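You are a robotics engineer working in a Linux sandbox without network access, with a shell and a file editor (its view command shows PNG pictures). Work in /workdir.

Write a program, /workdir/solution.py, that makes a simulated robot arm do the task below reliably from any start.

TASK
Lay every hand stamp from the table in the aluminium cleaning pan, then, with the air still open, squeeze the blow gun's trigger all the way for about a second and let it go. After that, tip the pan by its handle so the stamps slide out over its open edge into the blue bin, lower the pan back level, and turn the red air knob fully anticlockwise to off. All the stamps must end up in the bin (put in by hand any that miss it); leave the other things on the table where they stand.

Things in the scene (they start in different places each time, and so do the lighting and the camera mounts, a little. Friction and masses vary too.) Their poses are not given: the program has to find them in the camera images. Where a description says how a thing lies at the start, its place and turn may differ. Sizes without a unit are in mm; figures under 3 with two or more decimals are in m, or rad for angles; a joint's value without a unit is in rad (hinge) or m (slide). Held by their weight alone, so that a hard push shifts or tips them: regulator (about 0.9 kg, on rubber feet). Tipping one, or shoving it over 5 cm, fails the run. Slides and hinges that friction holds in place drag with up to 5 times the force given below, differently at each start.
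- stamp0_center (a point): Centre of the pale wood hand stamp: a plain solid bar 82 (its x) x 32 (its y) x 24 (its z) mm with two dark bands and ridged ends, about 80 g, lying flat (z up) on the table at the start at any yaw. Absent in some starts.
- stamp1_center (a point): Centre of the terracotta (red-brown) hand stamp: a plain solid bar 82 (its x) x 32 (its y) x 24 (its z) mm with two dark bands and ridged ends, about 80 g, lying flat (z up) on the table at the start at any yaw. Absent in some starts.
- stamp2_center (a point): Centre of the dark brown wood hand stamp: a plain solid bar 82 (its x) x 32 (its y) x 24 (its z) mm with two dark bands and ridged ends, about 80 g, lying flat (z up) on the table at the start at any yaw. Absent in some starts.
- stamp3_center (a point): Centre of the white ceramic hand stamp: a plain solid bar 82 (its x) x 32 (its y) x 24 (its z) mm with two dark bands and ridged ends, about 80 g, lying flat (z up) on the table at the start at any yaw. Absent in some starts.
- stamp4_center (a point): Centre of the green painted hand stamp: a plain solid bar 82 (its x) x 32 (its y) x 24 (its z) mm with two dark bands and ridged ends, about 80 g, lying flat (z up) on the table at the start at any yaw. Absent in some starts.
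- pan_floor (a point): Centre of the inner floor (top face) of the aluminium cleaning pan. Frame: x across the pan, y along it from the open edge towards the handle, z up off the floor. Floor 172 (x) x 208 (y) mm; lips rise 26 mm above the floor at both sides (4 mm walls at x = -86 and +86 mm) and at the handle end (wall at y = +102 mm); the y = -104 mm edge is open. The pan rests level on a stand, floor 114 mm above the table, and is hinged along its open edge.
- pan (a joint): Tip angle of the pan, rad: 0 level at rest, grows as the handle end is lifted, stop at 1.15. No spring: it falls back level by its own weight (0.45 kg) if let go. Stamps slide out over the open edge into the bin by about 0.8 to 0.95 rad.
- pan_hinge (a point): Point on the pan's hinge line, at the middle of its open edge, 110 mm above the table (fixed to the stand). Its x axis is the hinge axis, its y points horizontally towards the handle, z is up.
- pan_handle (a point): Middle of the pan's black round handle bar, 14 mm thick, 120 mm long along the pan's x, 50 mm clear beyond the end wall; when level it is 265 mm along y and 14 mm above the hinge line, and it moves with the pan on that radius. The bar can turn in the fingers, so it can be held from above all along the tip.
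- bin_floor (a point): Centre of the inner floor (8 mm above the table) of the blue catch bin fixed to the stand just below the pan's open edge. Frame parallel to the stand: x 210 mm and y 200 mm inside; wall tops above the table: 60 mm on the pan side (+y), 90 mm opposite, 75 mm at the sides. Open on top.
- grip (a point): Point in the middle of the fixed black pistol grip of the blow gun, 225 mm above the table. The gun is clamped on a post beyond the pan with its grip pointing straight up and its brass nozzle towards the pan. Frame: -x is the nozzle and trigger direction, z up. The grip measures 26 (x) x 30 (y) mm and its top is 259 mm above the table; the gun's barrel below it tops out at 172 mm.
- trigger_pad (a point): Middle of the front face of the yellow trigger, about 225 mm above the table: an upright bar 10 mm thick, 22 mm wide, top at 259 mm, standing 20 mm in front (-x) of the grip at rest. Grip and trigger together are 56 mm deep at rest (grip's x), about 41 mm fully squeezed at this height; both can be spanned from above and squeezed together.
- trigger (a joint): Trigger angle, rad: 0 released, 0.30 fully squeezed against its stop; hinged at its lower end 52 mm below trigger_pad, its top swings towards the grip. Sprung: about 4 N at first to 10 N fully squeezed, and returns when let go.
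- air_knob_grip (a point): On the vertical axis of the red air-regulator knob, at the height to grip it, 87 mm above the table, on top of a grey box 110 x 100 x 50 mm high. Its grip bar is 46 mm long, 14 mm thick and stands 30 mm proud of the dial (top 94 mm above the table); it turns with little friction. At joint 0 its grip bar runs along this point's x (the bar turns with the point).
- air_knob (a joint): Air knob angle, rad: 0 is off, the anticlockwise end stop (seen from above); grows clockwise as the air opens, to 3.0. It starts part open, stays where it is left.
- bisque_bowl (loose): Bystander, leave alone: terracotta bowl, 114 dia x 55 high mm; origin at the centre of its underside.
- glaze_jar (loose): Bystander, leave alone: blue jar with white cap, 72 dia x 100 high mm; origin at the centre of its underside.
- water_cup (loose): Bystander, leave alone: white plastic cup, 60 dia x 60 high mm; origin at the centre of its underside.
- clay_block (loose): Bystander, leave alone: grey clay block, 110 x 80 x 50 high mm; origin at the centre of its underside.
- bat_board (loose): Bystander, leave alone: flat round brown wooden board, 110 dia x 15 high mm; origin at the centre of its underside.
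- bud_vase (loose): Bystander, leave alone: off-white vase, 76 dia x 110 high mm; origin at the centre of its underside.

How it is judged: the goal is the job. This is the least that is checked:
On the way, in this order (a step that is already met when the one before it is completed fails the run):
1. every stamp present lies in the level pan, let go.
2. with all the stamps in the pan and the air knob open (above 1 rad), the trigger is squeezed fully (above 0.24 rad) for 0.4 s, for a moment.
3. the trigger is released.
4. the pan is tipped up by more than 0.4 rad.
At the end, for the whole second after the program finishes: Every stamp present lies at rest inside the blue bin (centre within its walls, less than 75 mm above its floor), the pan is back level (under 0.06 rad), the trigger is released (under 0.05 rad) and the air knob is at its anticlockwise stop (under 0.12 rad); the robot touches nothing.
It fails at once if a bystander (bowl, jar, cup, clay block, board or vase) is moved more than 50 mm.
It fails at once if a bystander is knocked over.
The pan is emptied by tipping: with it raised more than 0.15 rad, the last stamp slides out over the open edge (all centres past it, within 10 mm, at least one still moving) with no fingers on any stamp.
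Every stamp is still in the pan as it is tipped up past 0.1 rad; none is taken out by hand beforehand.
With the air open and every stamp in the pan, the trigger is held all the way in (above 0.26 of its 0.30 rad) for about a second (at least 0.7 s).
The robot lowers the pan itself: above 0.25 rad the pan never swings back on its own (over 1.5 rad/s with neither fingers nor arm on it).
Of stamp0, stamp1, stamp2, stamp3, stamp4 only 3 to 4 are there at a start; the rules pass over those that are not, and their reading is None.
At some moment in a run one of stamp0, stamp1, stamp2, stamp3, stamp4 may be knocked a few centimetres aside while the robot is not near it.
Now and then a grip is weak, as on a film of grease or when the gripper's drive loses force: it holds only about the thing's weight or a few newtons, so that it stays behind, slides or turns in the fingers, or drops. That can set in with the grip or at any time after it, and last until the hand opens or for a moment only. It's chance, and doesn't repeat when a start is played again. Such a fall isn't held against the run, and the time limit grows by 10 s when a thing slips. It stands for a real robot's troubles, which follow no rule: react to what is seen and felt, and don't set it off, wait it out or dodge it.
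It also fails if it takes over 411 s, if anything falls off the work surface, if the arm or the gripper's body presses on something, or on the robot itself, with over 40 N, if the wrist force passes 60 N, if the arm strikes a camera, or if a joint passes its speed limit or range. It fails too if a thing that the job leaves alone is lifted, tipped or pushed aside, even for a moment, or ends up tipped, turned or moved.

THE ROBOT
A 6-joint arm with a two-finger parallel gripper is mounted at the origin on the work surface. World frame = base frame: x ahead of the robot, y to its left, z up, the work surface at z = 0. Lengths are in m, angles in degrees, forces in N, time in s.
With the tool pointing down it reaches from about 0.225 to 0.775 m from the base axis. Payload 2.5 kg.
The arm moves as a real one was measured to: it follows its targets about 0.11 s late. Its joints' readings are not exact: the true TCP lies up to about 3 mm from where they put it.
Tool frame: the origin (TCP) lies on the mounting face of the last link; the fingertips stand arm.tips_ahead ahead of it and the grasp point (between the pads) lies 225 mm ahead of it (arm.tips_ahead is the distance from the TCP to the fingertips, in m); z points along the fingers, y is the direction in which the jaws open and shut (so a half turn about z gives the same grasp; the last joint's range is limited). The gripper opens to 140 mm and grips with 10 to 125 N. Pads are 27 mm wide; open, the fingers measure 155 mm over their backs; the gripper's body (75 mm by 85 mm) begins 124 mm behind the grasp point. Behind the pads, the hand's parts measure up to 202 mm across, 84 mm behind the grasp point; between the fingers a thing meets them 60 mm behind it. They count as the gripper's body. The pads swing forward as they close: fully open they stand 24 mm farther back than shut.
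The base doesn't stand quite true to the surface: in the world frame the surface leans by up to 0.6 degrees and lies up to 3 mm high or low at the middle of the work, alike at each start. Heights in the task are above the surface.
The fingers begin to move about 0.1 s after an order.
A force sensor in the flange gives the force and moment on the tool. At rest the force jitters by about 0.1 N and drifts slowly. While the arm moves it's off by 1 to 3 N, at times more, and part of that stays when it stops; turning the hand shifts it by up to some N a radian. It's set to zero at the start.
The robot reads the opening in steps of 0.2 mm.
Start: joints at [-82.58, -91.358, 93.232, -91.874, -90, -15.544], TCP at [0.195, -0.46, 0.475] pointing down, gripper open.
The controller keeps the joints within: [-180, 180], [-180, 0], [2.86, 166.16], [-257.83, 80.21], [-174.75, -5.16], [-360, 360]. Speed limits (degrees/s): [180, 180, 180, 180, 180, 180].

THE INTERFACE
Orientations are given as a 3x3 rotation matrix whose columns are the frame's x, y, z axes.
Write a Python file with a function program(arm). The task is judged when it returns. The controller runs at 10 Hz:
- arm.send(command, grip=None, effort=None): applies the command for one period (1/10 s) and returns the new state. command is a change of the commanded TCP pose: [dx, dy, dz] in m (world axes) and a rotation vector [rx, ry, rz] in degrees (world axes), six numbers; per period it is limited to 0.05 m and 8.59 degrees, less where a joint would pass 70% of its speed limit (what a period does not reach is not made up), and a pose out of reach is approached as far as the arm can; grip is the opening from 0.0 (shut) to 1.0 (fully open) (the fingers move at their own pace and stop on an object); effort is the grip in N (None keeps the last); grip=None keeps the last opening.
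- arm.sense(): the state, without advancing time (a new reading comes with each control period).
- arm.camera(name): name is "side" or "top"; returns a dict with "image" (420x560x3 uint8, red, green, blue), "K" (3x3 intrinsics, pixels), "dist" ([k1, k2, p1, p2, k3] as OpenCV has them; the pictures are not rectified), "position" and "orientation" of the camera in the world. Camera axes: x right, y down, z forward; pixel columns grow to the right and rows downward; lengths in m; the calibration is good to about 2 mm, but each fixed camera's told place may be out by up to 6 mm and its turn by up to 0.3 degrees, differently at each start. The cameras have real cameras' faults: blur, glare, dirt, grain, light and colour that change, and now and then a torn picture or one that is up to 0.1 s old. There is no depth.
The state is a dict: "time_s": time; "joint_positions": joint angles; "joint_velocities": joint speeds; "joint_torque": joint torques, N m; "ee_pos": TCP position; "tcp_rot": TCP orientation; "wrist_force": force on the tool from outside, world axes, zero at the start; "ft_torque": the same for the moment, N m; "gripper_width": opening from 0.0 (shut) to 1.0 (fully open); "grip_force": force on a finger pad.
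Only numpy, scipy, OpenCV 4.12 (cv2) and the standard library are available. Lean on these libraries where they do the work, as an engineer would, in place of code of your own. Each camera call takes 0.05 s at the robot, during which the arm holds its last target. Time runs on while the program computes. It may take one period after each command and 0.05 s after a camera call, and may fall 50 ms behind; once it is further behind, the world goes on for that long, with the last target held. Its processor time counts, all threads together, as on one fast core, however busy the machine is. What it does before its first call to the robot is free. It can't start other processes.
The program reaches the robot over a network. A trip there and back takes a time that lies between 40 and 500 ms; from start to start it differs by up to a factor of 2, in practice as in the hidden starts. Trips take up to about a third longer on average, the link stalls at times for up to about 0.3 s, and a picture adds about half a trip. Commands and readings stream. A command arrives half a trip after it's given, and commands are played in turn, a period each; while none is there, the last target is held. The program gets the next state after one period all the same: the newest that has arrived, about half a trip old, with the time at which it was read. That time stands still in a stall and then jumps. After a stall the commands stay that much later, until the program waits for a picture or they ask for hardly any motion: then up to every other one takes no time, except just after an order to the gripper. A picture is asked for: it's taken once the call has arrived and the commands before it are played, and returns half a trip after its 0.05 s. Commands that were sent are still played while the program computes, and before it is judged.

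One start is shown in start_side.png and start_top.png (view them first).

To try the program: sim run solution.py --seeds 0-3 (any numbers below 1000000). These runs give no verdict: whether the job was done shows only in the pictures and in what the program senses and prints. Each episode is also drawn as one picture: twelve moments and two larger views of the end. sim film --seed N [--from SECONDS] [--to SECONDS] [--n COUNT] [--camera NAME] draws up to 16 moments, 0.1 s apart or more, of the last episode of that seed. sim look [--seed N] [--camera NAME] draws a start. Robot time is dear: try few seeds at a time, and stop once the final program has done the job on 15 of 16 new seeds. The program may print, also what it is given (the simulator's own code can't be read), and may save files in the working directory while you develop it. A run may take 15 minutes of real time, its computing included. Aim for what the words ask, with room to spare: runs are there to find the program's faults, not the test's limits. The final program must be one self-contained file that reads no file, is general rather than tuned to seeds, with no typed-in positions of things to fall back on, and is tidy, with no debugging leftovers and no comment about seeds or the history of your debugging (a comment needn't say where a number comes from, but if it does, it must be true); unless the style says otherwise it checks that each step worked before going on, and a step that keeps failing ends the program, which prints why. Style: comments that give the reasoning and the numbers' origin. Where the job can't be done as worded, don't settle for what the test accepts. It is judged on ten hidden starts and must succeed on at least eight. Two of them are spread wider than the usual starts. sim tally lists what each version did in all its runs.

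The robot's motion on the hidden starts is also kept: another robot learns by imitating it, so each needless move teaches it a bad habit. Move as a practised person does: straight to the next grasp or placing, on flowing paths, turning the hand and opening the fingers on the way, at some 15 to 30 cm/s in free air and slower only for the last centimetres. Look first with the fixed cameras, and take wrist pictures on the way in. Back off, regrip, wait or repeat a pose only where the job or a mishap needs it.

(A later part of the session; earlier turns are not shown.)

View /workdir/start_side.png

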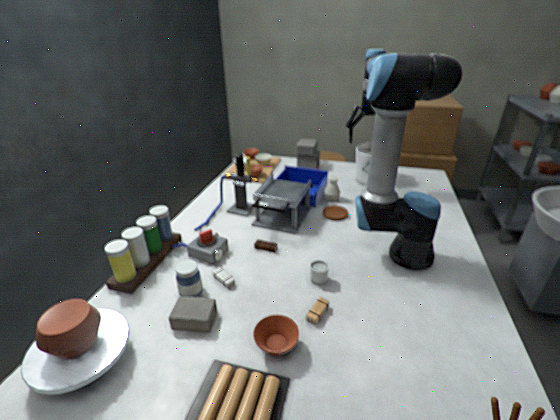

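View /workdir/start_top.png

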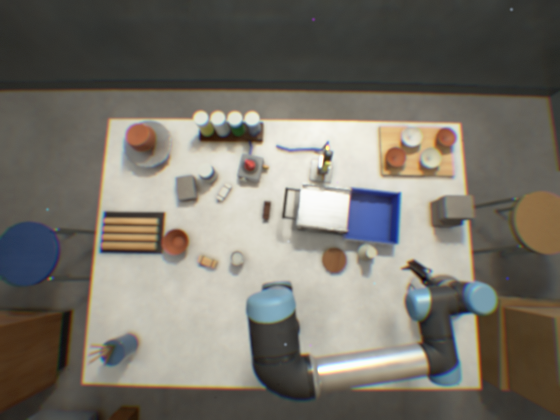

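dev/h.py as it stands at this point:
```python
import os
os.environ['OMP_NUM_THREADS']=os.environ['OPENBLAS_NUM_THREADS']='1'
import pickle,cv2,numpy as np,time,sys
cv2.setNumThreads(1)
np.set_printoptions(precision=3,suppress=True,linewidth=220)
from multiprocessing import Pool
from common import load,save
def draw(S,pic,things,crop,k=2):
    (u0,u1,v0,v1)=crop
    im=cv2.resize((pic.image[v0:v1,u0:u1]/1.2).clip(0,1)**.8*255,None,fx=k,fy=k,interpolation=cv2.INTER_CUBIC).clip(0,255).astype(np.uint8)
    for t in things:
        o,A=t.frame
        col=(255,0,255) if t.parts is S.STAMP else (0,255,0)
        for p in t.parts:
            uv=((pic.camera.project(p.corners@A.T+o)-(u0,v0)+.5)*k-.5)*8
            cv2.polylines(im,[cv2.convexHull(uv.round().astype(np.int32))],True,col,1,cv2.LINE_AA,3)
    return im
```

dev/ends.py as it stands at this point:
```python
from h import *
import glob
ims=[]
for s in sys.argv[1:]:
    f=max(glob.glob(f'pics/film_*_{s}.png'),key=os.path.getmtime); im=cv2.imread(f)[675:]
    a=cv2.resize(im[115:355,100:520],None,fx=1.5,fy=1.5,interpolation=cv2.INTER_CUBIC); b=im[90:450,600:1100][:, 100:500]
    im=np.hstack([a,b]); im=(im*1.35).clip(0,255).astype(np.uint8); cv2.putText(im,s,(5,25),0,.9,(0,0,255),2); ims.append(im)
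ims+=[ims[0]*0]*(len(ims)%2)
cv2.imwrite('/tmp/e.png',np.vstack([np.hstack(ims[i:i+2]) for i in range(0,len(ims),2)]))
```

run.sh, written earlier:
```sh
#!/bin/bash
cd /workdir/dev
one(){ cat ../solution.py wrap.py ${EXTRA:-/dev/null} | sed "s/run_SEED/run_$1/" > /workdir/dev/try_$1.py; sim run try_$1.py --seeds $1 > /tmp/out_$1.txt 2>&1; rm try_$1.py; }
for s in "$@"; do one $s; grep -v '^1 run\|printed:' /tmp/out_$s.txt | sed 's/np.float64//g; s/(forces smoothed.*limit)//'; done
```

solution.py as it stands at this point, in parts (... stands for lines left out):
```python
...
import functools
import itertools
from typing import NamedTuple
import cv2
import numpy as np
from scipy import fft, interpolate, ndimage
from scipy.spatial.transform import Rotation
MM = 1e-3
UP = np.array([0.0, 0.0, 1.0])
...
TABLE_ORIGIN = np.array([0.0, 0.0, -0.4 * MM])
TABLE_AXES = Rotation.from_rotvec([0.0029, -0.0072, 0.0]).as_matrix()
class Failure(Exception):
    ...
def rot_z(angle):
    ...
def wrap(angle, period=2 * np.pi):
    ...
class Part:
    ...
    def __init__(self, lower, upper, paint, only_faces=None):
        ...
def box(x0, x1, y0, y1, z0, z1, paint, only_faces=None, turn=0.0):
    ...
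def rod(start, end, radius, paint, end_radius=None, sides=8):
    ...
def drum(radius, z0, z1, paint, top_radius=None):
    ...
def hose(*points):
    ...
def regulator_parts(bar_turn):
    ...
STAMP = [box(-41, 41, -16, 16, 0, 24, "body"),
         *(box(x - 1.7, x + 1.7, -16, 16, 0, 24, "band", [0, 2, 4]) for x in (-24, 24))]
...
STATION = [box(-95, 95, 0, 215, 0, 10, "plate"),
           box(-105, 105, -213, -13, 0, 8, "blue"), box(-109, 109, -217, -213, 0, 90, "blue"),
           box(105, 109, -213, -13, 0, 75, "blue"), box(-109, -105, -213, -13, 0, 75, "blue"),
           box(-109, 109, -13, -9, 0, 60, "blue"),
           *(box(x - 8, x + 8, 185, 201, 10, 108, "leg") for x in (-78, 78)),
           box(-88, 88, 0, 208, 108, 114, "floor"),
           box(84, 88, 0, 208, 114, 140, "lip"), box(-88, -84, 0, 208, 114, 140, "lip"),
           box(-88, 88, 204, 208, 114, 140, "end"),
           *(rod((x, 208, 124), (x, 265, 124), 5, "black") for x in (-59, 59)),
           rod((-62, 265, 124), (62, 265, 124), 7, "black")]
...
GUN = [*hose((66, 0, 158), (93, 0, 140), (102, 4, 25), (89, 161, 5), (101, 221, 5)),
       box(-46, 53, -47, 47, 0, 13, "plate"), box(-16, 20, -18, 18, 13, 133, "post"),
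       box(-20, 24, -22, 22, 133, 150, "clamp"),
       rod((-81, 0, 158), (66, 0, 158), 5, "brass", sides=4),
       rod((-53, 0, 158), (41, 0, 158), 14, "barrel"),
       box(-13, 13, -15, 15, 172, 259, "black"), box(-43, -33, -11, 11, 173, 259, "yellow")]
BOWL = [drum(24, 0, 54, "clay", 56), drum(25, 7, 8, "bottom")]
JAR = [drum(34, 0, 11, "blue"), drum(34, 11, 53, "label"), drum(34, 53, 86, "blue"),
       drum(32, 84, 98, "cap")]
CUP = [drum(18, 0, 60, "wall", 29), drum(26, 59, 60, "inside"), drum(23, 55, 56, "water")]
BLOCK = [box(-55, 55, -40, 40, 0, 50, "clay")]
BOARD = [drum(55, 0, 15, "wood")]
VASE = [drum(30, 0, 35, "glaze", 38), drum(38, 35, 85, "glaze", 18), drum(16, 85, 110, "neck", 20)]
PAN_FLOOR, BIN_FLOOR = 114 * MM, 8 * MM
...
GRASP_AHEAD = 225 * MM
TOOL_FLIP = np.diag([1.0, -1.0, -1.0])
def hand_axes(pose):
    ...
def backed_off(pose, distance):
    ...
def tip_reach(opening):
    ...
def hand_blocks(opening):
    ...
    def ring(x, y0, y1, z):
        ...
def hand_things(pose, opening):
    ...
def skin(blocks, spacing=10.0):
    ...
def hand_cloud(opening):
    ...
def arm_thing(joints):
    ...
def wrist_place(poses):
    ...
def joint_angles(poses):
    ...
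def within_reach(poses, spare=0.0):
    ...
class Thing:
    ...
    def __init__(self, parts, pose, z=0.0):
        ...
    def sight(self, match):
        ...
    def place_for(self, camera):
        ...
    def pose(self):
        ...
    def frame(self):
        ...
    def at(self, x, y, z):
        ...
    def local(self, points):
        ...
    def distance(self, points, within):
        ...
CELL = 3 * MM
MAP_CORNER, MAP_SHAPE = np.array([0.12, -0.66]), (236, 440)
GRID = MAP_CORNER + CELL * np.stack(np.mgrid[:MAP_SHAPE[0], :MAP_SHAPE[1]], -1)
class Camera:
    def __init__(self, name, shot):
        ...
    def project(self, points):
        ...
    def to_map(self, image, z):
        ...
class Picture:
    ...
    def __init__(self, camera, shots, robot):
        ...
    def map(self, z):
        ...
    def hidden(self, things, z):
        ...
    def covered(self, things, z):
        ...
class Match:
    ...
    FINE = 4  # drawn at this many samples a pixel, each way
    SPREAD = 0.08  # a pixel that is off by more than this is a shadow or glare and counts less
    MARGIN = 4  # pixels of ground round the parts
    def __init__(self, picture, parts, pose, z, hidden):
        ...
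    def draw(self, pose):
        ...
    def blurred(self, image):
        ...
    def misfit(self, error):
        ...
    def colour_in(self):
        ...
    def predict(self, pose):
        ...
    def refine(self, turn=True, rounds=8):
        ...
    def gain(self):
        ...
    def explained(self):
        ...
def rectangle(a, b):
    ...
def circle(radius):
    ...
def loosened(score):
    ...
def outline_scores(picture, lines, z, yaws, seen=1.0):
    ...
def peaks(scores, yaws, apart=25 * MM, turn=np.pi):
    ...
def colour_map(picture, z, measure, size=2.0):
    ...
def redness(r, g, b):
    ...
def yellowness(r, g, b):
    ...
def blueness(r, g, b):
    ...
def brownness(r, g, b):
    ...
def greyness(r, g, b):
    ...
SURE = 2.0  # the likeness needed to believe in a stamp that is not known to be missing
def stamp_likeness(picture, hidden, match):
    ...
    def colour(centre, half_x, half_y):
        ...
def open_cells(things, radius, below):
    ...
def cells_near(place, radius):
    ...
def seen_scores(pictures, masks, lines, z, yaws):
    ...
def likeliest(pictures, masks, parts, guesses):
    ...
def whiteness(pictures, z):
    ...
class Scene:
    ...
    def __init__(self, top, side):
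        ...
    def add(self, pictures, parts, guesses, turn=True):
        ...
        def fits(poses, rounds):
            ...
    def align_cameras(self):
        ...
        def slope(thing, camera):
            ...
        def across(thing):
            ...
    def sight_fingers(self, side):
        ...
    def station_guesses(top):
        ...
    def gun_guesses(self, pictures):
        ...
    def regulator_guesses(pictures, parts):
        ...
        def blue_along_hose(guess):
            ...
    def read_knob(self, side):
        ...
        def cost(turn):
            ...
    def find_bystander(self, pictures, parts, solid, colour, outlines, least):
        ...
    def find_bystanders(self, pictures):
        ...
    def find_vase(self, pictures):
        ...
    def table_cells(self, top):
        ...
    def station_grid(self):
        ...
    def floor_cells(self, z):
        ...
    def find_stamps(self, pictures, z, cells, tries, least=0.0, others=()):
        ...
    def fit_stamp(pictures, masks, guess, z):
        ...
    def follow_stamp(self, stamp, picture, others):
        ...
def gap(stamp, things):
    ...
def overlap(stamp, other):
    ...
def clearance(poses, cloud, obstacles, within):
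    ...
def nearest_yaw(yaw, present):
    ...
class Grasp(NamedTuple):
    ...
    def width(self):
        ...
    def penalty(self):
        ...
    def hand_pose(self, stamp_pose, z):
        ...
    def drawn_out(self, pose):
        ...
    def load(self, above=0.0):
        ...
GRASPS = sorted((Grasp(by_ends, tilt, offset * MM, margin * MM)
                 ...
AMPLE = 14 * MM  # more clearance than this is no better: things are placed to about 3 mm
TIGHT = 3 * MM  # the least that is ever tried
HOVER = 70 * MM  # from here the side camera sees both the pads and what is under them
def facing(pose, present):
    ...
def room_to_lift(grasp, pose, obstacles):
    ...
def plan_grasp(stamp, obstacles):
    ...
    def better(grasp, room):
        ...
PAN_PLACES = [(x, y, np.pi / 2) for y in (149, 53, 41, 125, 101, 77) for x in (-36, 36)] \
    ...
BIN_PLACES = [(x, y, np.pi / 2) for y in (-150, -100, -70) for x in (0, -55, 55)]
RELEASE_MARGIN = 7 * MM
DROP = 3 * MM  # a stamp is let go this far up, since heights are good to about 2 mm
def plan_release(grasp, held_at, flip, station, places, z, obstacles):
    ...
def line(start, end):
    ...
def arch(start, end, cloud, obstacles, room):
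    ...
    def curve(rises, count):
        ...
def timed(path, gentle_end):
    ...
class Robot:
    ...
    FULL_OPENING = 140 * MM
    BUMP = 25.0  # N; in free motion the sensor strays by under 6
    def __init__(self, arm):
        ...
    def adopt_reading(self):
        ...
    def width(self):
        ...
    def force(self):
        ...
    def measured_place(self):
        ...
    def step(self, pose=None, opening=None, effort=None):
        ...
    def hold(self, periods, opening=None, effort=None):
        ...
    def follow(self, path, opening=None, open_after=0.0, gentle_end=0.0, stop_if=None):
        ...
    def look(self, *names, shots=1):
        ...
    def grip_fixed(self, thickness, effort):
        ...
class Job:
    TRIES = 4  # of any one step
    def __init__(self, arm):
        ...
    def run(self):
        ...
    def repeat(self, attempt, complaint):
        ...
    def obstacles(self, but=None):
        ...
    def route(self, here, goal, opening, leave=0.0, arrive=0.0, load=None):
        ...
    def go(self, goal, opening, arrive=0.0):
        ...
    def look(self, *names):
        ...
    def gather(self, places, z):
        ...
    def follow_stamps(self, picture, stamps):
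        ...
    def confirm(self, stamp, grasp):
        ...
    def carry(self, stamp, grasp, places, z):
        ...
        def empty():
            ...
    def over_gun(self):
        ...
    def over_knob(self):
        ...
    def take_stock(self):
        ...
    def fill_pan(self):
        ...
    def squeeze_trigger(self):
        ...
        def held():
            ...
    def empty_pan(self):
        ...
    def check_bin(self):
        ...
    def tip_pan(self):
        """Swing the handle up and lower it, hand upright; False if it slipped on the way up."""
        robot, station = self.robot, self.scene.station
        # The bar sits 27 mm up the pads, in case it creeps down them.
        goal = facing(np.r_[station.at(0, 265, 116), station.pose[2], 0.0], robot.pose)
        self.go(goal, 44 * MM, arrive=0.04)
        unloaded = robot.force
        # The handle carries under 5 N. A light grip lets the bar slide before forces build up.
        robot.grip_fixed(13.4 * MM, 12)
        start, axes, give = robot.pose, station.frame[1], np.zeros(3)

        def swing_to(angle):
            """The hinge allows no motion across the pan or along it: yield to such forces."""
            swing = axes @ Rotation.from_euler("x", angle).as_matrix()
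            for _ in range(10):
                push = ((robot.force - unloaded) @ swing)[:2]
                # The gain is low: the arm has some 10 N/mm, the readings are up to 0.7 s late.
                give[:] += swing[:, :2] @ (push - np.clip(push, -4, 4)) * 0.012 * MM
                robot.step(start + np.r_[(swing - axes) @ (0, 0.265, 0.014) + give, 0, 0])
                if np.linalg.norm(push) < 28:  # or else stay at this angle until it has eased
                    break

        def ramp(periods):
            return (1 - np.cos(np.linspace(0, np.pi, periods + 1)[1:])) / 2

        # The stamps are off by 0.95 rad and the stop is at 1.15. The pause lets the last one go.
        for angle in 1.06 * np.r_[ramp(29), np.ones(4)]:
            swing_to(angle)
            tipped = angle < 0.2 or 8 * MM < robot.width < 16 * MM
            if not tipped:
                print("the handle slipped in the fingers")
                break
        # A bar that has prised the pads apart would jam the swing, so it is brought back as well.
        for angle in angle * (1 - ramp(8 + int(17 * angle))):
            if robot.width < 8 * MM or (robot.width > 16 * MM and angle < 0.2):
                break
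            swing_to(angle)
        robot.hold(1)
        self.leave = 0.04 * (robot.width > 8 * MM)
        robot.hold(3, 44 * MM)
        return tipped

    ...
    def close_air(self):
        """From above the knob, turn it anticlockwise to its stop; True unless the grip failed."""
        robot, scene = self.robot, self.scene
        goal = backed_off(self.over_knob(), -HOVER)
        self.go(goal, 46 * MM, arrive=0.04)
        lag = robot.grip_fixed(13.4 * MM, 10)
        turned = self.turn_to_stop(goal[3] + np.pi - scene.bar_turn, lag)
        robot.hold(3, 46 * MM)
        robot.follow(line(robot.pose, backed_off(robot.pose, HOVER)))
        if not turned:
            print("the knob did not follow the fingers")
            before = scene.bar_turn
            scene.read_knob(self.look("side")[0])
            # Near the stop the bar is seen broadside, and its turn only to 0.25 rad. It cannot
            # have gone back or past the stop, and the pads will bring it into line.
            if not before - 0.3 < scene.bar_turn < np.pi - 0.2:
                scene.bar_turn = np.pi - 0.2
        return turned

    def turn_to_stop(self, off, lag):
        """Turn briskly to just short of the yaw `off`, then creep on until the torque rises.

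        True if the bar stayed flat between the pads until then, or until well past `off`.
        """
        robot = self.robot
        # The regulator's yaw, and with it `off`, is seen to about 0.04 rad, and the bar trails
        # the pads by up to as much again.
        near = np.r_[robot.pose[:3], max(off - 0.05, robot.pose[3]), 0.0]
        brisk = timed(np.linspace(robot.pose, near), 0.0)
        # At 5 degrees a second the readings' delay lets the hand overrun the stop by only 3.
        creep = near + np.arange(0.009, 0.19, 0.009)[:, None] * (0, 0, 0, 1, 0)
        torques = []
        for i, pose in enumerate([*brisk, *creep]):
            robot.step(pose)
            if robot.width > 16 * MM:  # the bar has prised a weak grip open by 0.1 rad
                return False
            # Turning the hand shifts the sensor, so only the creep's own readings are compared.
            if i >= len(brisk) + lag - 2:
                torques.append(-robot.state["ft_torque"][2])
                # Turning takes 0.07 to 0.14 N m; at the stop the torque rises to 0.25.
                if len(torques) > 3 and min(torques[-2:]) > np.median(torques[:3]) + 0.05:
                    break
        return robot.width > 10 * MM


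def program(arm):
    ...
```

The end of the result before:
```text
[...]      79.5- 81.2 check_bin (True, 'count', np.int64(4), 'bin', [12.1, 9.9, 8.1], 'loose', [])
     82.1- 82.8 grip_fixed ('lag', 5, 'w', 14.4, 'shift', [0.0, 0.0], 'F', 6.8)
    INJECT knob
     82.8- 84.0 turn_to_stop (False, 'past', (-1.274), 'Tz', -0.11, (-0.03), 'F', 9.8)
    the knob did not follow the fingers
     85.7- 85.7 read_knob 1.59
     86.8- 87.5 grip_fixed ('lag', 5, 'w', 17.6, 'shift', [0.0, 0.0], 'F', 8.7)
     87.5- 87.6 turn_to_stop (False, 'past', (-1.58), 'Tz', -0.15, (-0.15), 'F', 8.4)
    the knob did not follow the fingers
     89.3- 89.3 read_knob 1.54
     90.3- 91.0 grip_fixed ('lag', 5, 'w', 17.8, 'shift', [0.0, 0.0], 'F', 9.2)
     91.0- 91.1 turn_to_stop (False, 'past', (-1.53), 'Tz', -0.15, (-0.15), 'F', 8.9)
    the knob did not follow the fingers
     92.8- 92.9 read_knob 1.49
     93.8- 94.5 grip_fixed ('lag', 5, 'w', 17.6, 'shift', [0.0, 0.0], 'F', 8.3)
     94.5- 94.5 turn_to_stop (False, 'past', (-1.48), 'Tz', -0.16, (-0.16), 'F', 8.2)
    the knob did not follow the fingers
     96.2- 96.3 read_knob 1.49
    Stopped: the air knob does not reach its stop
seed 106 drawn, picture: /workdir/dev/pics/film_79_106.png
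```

```bash
cd /workdir/dev; cat > tip.py <<'E'
from h import *
import matplotlib
E
cat > tip.py <<'E'
from h import *
L=pickle.load(open(f'/workdir/data/run_{sys.argv[1]}.pkl','rb')); a,b=map(float,sys.argv[2:4]); k=int(sys.argv[4])
T=[(p,s) for p,s in L['ticks'] if a<=s['time_s']<=b]; yaw=L['things'][0][2]; c,sn=np.cos(yaw),np.sin(yaw); A=np.array([[c,-sn,0],[sn,c,0],[0,0,1]])
F0=T[0][1]['wrist_force']; O=np.r_[L['things'][0][:2],.110-.008]
sys.path.insert(0,'/workdir'); import solution as S
for p,s in T[::k]:
    q=((s['ee_pos']+.225*s['tcp_rot'][:,2]-S.TABLE_ORIGIN)@S.TABLE_AXES-O)@A; u=(p[:3]-O)@A; F=(s['wrist_force']-F0)@A; th=np.arctan2(q[2],q[1])
    print(f"{s['time_s']:.1f} cmd th {np.arctan2(u[2],u[1])-.053:.2f} r {np.hypot(*u[1:])*1e3:.1f} x {u[0]*1e3:.1f}| th {th-.053:.2f} r {np.hypot(*q[1:])*1e3:.1f} Fx {F[0]:.0f} Fr {F[1]*np.cos(th)+F[2]*np.sin(th):.0f} Ft {-F[1]*np.sin(th)+F[2]*np.cos(th):.0f} w {s['gripper_width']*140:.1f} g {s['grip_force']:.0f}")
E
python3 tip.py 105 59.7 67.5 2; echo;  python3 tip.py 106 70.3 78.2 2
```

```text
59.7 cmd th -0.00 r 265.4 x -0.0| th 0.05 r 266.4 Fx 0 Fr 0 Ft 0 w 44.1 g 0
59.9 cmd th -0.00 r 265.4 x -0.0| th 0.01 r 265.5 Fx -0 Fr 1 Ft -1 w 44.1 g 0
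60.1 cmd th -0.00 r 265.4 x -0.0| th 0.00 r 263.5 Fx -1 Fr -24 Ft -2 w 14.2 g 12
60.3 cmd th 0.00 r 264.1 x -0.0| th 0.00 r 262.9 Fx -0 Fr -21 Ft -3 w 13.2 g 12
60.5 cmd th 0.00 r 262.6 x -0.0| th 0.00 r 262.8 Fx 0 Fr -21 Ft -3 w 13.2 g 12
60.7 cmd th 0.03 r 262.3 x -0.0| th 0.00 r 262.3 Fx -1 Fr -8 Ft -0 w 13.2 g 12
60.9 cmd th 0.08 r 262.3 x -0.0| th 0.01 r 262.1 Fx 1 Fr -4 Ft -5 w 13.2 g 12
61.1 cmd th 0.15 r 262.3 x -0.0| th 0.04 r 262.1 Fx 1 Fr -1 Ft -4 w 13.2 g 12
61.3 cmd th 0.24 r 262.4 x -0.0| th 0.09 r 262.2 Fx 1 Fr -0 Ft -5 w 13.2 g 12
61.5 cmd th 0.34 r 262.5 x -0.0| th 0.17 r 262.4 Fx 0 Fr 1 Ft -3 w 13.2 g 12
61.7 cmd th 0.45 r 262.6 x -0.0| th 0.26 r 262.7 Fx -1 Fr 5 Ft -4 w 13.2 g 12
61.9 cmd th 0.57 r 262.9 x -0.0| th 0.37 r 263.1 Fx -2 Fr 10 Ft -4 w 13.2 g 12
62.1 cmd th 0.68 r 263.3 x -0.0| th 0.48 r 263.8 Fx -3 Fr 16 Ft -4 w 13.2 g 12
62.3 cmd th 0.79 r 263.8 x -0.0| th 0.59 r 264.5 Fx -5 Fr 24 Ft -3 w 13.2 g 13
62.5 cmd th 0.88 r 264.6 x -0.0| th 0.70 r 265.5 Fx -9 Fr 32 Ft -4 w 13.2 g 14
62.7 cmd th 0.88 r 265.3 x -0.1| th 0.81 r 266.5 Fx -10 Fr 39 Ft -4 w 13.2 g 15
62.9 cmd th 0.88 r 266.1 x -0.2| th 0.87 r 266.9 Fx -3 Fr 26 Ft -3 w 13.2 g 13
63.1 cmd th 0.92 r 266.7 x -0.2| th 0.88 r 267.1 Fx -0 Fr 19 Ft -3 w 13.2 g 13
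63.3 cmd th 0.99 r 267.2 x -0.2| th 0.88 r 267.3 Fx 3 Fr 11 Ft -4 w 13.2 g 12
63.5 cmd th 1.04 r 267.5 x -0.2| th 0.94 r 267.7 Fx 1 Fr 11 Ft -2 w 13.2 g 12
63.7 cmd th 1.06 r 267.7 x -0.2| th 1.00 r 268.0 Fx 2 Fr 7 Ft -2 w 13.2 g 12
63.9 cmd th 1.07 r 267.8 x -0.2| th 1.04 r 268.1 Fx 3 Fr 6 Ft -2 w 13.2 g 12
64.1 cmd th 1.07 r 267.9 x -0.2| th 1.06 r 268.2 Fx 3 Fr 5 Ft -2 w 13.2 g 12
64.3 cmd th 1.06 r 267.9 x -0.2| th 1.07 r 268.2 Fx 3 Fr 4 Ft -2 w 13.2 g 12
64.5 cmd th 1.03 r 267.9 x -0.2| th 1.07 r 268.2 Fx 4 Fr 3 Ft -2 w 13.2 g 12
64.7 cmd th 0.97 r 267.8 x -0.2| th 1.06 r 268.2 Fx 4 Fr 3 Ft -1 w 13.2 g 12
64.9 cmd th 0.89 r 267.6 x -0.2| th 1.02 r 268.0 Fx 4 Fr 1 Ft -2 w 13.2 g 12
65.1 cmd th 0.79 r 267.3 x -0.2| th 0.95 r 267.7 Fx 2 Fr -1 Ft -1 w 13.2 g 12
65.3 cmd th 0.67 r 267.0 x -0.2| th 0.86 r 267.4 Fx 1 Fr -0 Ft -2 w 13.2 g 12
65.5 cmd th 0.54 r 266.7 x -0.2| th 0.76 r 267.1 Fx -0 Fr 0 Ft -1 w 13.2 g 12
65.7 cmd th 0.41 r 266.3 x -0.2| th 0.64 r 266.7 Fx -0 Fr 0 Ft -2 w 13.2 g 12
65.9 cmd th 0.30 r 265.9 x -0.2| th 0.51 r 266.2 Fx -0 Fr -1 Ft -2 w 13.0 g 12
66.1 cmd th 0.19 r 265.6 x -0.2| th 0.38 r 265.7 Fx 0 Fr -2 Ft -3 w 13.0 g 12
66.3 cmd th 0.11 r 265.3 x -0.2| th 0.27 r 265.1 Fx 1 Fr -6 Ft -4 w 13.0 g 12
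66.5 cmd th 0.05 r 265.1 x -0.2| th 0.17 r 264.4 Fx 1 Fr -9 Ft -1 w 13.0 g 12
66.7 cmd th 0.02 r 264.8 x -0.2| th 0.09 r 263.8 Fx 2 Fr -12 Ft -2 w 13.0 g 12
66.9 cmd th 0.01 r 264.7 x -0.2| th 0.04 r 263.4 Fx -1 Fr -11 Ft 13 w 13.0 g 14
67.1 cmd th 0.01 r 264.7 x -0.2| th 0.02 r 262.9 Fx -3 Fr -7 Ft 27 w 13.0 g 15
67.3 cmd th 0.02 r 265.0 x -0.2| th 0.01 r 264.3 Fx 0 Fr 0 Ft -2 w 25.1 g 0
67.5 cmd th 0.12 r 268.1 x -0.2| th 0.01 r 264.8 Fx 0 Fr 0 Ft -1 w 44.1 g 0

70.4 cmd th -0.00 r 264.9 x -0.1| th 0.04 r 265.6 Fx 0 Fr 0 Ft 0 w 44.1 g 0
70.6 cmd th -0.00 r 264.9 x -0.1| th 0.00 r 265.0 Fx 1 Fr -1 Ft -1 w 44.1 g 0
70.8 cmd th -0.00 r 264.9 x -0.1| th -0.00 r 267.2 Fx -5 Fr 22 Ft 12 w 14.6 g 12
71.0 cmd th -0.00 r 266.3 x -0.1| th -0.00 r 267.4 Fx -4 Fr 22 Ft 11 w 14.2 g 12
71.2 cmd th 0.00 r 268.0 x -0.1| th -0.00 r 267.4 Fx -4 Fr 23 Ft 11 w 14.2 g 12
71.4 cmd th 0.03 r 268.5 x -0.1| th -0.00 r 268.2 Fx -3 Fr 14 Ft 8 w 13.2 g 12
71.6 cmd th 0.07 r 268.6 x -0.1| th 0.00 r 268.6 Fx 2 Fr 2 Ft -3 w 13.2 g 12
71.8 cmd th 0.14 r 268.6 x -0.1| th 0.03 r 268.7 Fx 1 Fr 0 Ft -3 w 13.2 g 12
72.0 cmd th 0.23 r 268.5 x -0.1| th 0.07 r 268.7 Fx 0 Fr -1 Ft -3 w 13.2 g 12
72.2 cmd th 0.33 r 268.4 x -0.1| th 0.14 r 268.8 Fx -1 Fr 1 Ft -3 w 13.2 g 12
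72.4 cmd th 0.44 r 268.2 x -0.1| th 0.23 r 268.9 Fx -0 Fr 4 Ft -3 w 13.2 g 12
72.6 cmd th 0.55 r 268.1 x -0.1| th 0.33 r 269.1 Fx -3 Fr 9 Ft -3 w 13.2 g 12
72.8 cmd th 0.66 r 268.0 x -0.1| th 0.43 r 269.3 Fx -4 Fr 15 Ft -3 w 13.2 g 12
73.0 cmd th 0.77 r 268.1 x -0.1| th 0.55 r 269.7 Fx -6 Fr 24 Ft -4 w 13.2 g 13
73.2 cmd th 0.86 r 268.4 x -0.1| th 0.65 r 270.1 Fx -7 Fr 30 Ft -3 w 13.2 g 14
73.4 cmd th 0.90 r 268.9 x -0.2| th 0.76 r 270.6 Fx -9 Fr 39 Ft -2 w 13.2 g 15
73.6 cmd th 0.90 r 269.8 x -0.3| th 0.86 r 271.0 Fx -5 Fr 34 Ft -4 w 13.2 g 14
73.8 cmd th 0.90 r 270.5 x -0.3| th 0.90 r 271.0 Fx -2 Fr 26 Ft -2 w 13.2 g 13
74.0 cmd th 0.94 r 270.9 x -0.3| th 0.90 r 271.3 Fx 1 Fr 16 Ft -2 w 13.2 g 12
74.2 cmd th 1.00 r 271.0 x -0.3| th 0.90 r 271.4 Fx 3 Fr 8 Ft -2 w 13.2 g 12
74.4 cmd th 1.03 r 271.0 x -0.3| th 0.94 r 271.5 Fx 4 Fr 8 Ft -1 w 13.2 g 12
74.6 cmd th 1.05 r 271.1 x -0.3| th 0.99 r 271.7 Fx 3 Fr 6 Ft -1 w 13.2 g 12
74.8 cmd th 1.05 r 271.2 x -0.3| th 1.03 r 271.6 Fx 4 Fr 6 Ft -1 w 13.2 g 12
75.0 cmd th 1.05 r 271.3 x -0.3| th 1.04 r 271.6 Fx 3 Fr 5 Ft -1 w 13.2 g 12
75.2 cmd th 1.03 r 271.4 x -0.3| th 1.04 r 271.6 Fx 4 Fr 4 Ft -2 w 13.2 g 12
75.4 cmd th 0.99 r 271.5 x -0.3| th 1.04 r 271.7 Fx 4 Fr 3 Ft -1 w 13.2 g 12
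75.6 cmd th 0.92 r 271.8 x -0.3| th 1.03 r 271.6 Fx 3 Fr 2 Ft -0 w 13.2 g 12
75.8 cmd th 0.82 r 272.0 x -0.3| th 0.99 r 271.7 Fx 5 Fr 0 Ft 1 w 13.2 g 12
76.0 cmd th 0.71 r 272.3 x -0.3| th 0.92 r 271.7 Fx 3 Fr -0 Ft 1 w 13.2 g 12
76.2 cmd th 0.59 r 272.4 x -0.3| th 0.82 r 271.9 Fx 1 Fr -3 Ft 0 w 13.2 g 12
76.4 cmd th 0.47 r 272.4 x -0.3| th 0.71 r 272.1 Fx 1 Fr 1 Ft -0 w 13.2 g 12
76.6 cmd th 0.35 r 272.4 x -0.3| th 0.60 r 272.2 Fx -0 Fr -0 Ft 0 w 13.2 g 12
76.8 cmd th 0.24 r 272.2 x -0.3| th 0.47 r 272.1 Fx -1 Fr -2 Ft 0 w 13.0 g 12
77.0 cmd th 0.14 r 272.0 x -0.3| th 0.35 r 271.8 Fx -1 Fr -4 Ft -1 w 13.0 g 12
77.2 cmd th 0.07 r 271.8 x -0.3| th 0.24 r 271.4 Fx 1 Fr -8 Ft -1 w 13.0 g 12
77.4 cmd th 0.03 r 271.6 x -0.3| th 0.15 r 270.9 Fx 2 Fr -10 Ft -2 w 13.0 g 12
77.6 cmd th 0.01 r 271.4 x -0.3| th 0.08 r 270.4 Fx 2 Fr -13 Ft -1 w 13.0 g 12
77.8 cmd th 0.01 r 271.4 x -0.3| th 0.03 r 269.9 Fx -8 Fr -8 Ft 27 w 13.0 g 14
78.0 cmd th 0.01 r 271.4 x -0.3| th 0.02 r 269.6 Fx -3 Fr -8 Ft 26 w 13.0 g 14
78.2 cmd th 0.06 r 272.6 x -0.3| th 0.01 r 271.2 Fx 0 Fr -1 Ft -0 w 31.1 g 0
```

```bash
cd /workdir; python3 - <<'E'
s=open('solution.py').read()
def rep(a,b):
    global s
    assert s.count(a)==1,(s.count(a),a)
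    s=s.replace(a,b)
rep('''        start, axes, give = robot.pose, station.frame[1], np.zeros(3)
''','''        start, axes, give, last = robot.pose, station.frame[1], np.zeros(3), 0.0
''')
rep('''            swing = axes @ Rotation.from_euler("x", angle).as_matrix()
            for _ in range(10):
''','''            nonlocal give, last
            # Turning in the fingers, either way, the bar rolls down the pads: 3 to 7 mm a radian.
            give, last = give + 3.8 * MM * abs(angle - last) * UP, angle
            swing = axes @ Rotation.from_euler("x", angle).as_matrix()
            for _ in range(10):
''')
rep("give[:] +=","give +=")
rep('''        lag = robot.grip_fixed(13.4 * MM, 10)
''','''        # At 18 N the 27 mm pads can turn twice the knob's drag, and so bring its bar into line.
        lag = robot.grip_fixed(13.4 * MM, 18)
''')
rep('''            if robot.width > 16 * MM:  # the bar has prised a weak grip open by 0.1 rad
                return False
''','''            # The bar prises a weak grip open, by 2.6 mm for each 0.1 rad that it trails.
            if robot.width > (16 if i > len(brisk) else 24) * MM:
                return False
''')
open('solution.py','w').write(s)
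E
cd dev; ./run.sh 106 107 108; python3 ends.py 105 106 107 108
```

View /tmp/e.png

```text
seed 106: ran (71.12 s, 3.62 s of it while the program computed)
  peaks : {'wrist_N': 26.94, 'joint_speed': 0.5}
      3.1-  3.1 read_knob 2.29
      0.0-  3.4 __init__ ([([538.0, 214.2, 10.8], 17.6), ([585.5, 320.2, 72.3], 14.6), ([408.6, 311.0, 52.6], 10.9), ([405.3, 205.8, -0.9], 7.7)], 8)
      7.2-  7.2 sight_fingers (1, [-0.8, -1.0, -2.0], [[0.3, -0.7]])
      7.2-  7.4 follow_stamp ('LOST', 'side')
    a stamp is not where it was: looking for it
      9.8- 11.4 take_stock (np.True_, 'count', np.int64(4), 'laid', [], 'loose', [([537.0, 215.4, 10.8], 0.0, 17.4), ([584.4, 321.7, 72.7], 0.0, 14.5), ([407.7, 312.8, 53.1], 0.0, 10.9), ([404.6, 207.6, -1.5], 0.0, 7.7)])
     14.6- 14.6 sight_fingers (2, [-1.0, -0.8, -2.1], [[0.3, -0.6]])
     14.6- 18.8 carry (True, ('S', 0, 0, 16, 0.0, [-36.0, 149.0]), 'F', 5.8)
     22.5- 22.5 sight_fingers (2, [-1.0, -0.8, -2.1], [[0.3, -0.6]])
     22.5- 26.5 carry (True, ('S', 0, 0, 16, 0.0, [36.0, 149.0]), 'F', 6.2)
     30.4- 30.4 sight_fingers (3, [-0.8, -0.7, -2.0], [[-0.6, -0.0]])
     30.4- 35.0 carry (True, ('S', 0, 0, 16, 0.0, [-36.0, 53.0]), 'F', 4.5)
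     39.2- 39.2 sight_fingers (3, [-0.8, -0.7, -2.0], [[-0.6, -0.0]])
     39.2- 44.1 carry (True, ('E', 0, 0, 16, 0.0, [36.0, 41.0]), 'F', 5.4)
     46.2- 48.0 take_stock (np.True_, 'count', np.int64(4), 'laid', [([66.1, 52.8], 8.7), ([35.1, 146.9], 7.2), ([-36.9, 146.6], 0.3), ([-36.0, 53.0], -9.0)], 'loose', [])
     48.8- 49.8 grip_fixed ('lag', 5, 'w', 39.7, 'shift', [-1.3, 0.2], 'F', 21.2)
     48.0- 50.5 squeeze_trigger (True, 'held', 1.0, 'wmin', 39.7, 'F', 21.2)
     53.2- 54.1 grip_fixed ('lag', 5, 'w', 15.5, 'shift', [0.0, 3.6], 'F', 27.2)
     50.5- 60.5 tip_pan (True, 'F', 27.2)
     63.2- 63.2 sight_fingers (4, [-0.6, -0.6, -2.4], [[-0.1, -1.8]])
     61.9- 63.5 check_bin (True, 'count', np.int64(4), 'bin', [9.4, 8.9], 'loose', [])
     64.4- 65.1 grip_fixed ('lag', 5, 'w', 13.4, 'shift', [0.0, 0.0], 'F', 6.8)
     65.1- 68.5 turn_to_stop (True, 'past', (0.022), 'Tz', -0.19, (-0.34), 'F', 8.7)
seed 106 drawn, picture: /workdir/dev/pics/film_80_106.png
seed 107: ran (59.6 s, 3.62 s of it while the program computed)
  peaks : {'wrist_N': 27.67, 'joint_speed': 0.32}
      2.8-  2.8 read_knob 1.74
      0.0-  3.2 __init__ ([([488.1, 222.4, -0.7], 17.3), ([416.2, 162.3, 169.2], 17.1), ([295.4, 316.3, 109.7], 7.8), ([630.1, 147.5, 154.6], 5.9)], 8)
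      7.1-  7.1 sight_fingers (1, [-1.0, -2.4, 1.4], [[0.3, -1.4]])
      7.1- 11.1 carry (True, ('S', 0, 0, 16, 0.0, [-36.0, 149.0]), 'F', 5.3)
     11.5- 11.6 follow_stamp ('moved', 'top', [5.7, -2.6, 1.5], 16.8)
     14.5- 14.5 sight_fingers (2, [-1.1, -2.0, 0.9], [[0.3, -1.6]])
     14.5- 18.3 carry (True, ('S', 0, 0, 16, 0.0, [36.0, 149.0]), 'F', 5.4)
     21.8- 21.8 sight_fingers (2, [-1.1, -2.0, 0.9], [[0.3, -1.6]])
     21.8- 26.1 carry (True, ('S', 0, 0, 16, 0.0, [-36.0, 53.0]), 'F', 4.0)
     29.1- 29.1 sight_fingers (3, [-0.9, -1.5, 0.9], [[-0.2, -1.0]])
     29.1- 33.3 carry (True, ('E', 20, 0, 16, 0.0, [36.0, 41.0]), 'F', 5.2)
     35.8- 37.4 take_stock (np.True_, 'count', np.int64(4), 'laid', [([-36.6, 149.0], 10.0), ([36.1, 149.6], 7.4), ([33.4, 40.6], 6.6), ([-36.2, 52.7], -9.0)], 'loose', [])
     38.1- 39.0 grip_fixed ('lag', 4, 'w', 39.9, 'shift', [-2.0, -0.6], 'F', 26.3)
     37.4- 39.9 squeeze_trigger (True, 'held', 1.01, 'wmin', 39.9, 'F', 26.3)
     42.4- 43.2 grip_fixed ('lag', 4, 'w', 13.2, 'shift', [-0.1, 1.7], 'F', 17.1)
     39.9- 49.5 tip_pan (True, 'F', 17.1)
     52.4- 52.4 sight_fingers (4, [-0.9, -1.9, 1.1], [[-0.7, 2.0]])
     51.4- 52.7 check_bin (True, 'count', np.int64(4), 'bin', [7.5, 1.2], 'loose', [])
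     53.6- 54.2 grip_fixed ('lag', 4, 'w', 13.2, 'shift', [0.0, 0.0], 'F', 6.2)
     54.2- 57.0 turn_to_stop (True, 'past', (0.013), 'Tz', 0.07, (0.0), 'F', 7.0)
seed 107 drawn, picture: /workdir/dev/pics/film_81_107.png
seed 108: ran (56.66 s, 3.31 s of it while the program computed)
  peaks : {'wrist_N': 17.97, 'joint_speed': 0.42}
      2.8-  2.9 read_knob 1.84
      0.0-  3.3 __init__ ([([493.2, 162.2, 44.4], 15.9), ([426.6, 72.7, 111.3], 14.1), ([533.0, 35.8, 110.5], 11.2), ([428.4, 219.8, 131.6], 7.4)], 8)
      6.6-  6.6 sight_fingers (0, [-2.6, -2.1, 2.5], [])
      6.6- 10.1 carry (True, ('S', 0, 0, 16, 0.0, [-36.0, 149.0]), 'F', 3.4)
     13.2- 13.2 sight_fingers (1, [-4.2, -1.1, 1.8], [[0.5, -0.8]])
     13.2- 16.9 carry (True, ('S', 0, 0, 16, 0.0, [36.0, 149.0]), 'F', 4.2)
     19.8- 19.8 sight_fingers (2, [-4.3, -0.4, 1.1], [[0.6, -2.4]])
     19.8- 23.8 carry (True, ('S', 0, 0, 16, 0.0, [-36.0, 53.0]), 'F', 4.3)
     26.8- 26.8 sight_fingers (2, [-4.3, -0.4, 1.1], [[0.6, -2.4]])
     26.8- 30.5 carry (True, ('S', 10, 0, 16, 0.0, [36.0, 53.0]), 'F', 3.2)
     32.0- 33.4 take_stock (np.True_, 'count', np.int64(4), 'laid', [([34.7, 149.4], 7.3), ([-35.5, 149.4], 5.4), ([33.4, 51.8], 1.4), ([-36.0, 53.0], -9.0)], 'loose', [])
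     34.1- 35.0 grip_fixed ('lag', 4, 'w', 40.3, 'shift', [-1.0, -0.1], 'F', 15.4)
     33.4- 35.9 squeeze_trigger (True, 'held', 1.01, 'wmin', 40.3, 'F', 15.4)
     38.5- 39.4 grip_fixed ('lag', 5, 'w', 13.2, 'shift', [-0.0, -1.0], 'F', 9.8)
     35.9- 45.7 tip_pan (True, 'F', 18.9)
     48.8- 48.8 sight_fingers (3, [-4.3, -1.1, 0.3], [[1.2, -1.2]])
     47.8- 49.3 check_bin (True, 'count', np.int64(4), 'bin', [12.9, 11.0, 10.2], 'loose', [])
     50.2- 50.8 grip_fixed ('lag', 4, 'w', 13.2, 'shift', [0.0, 0.0], 'F', 7.1)
     50.8- 54.1 turn_to_stop (True, 'past', (0.049), 'Tz', -0.09, (-0.27), 'F', 10.8)
seed 108 drawn, picture: /workdir/dev/pics/film_82_108.png
```

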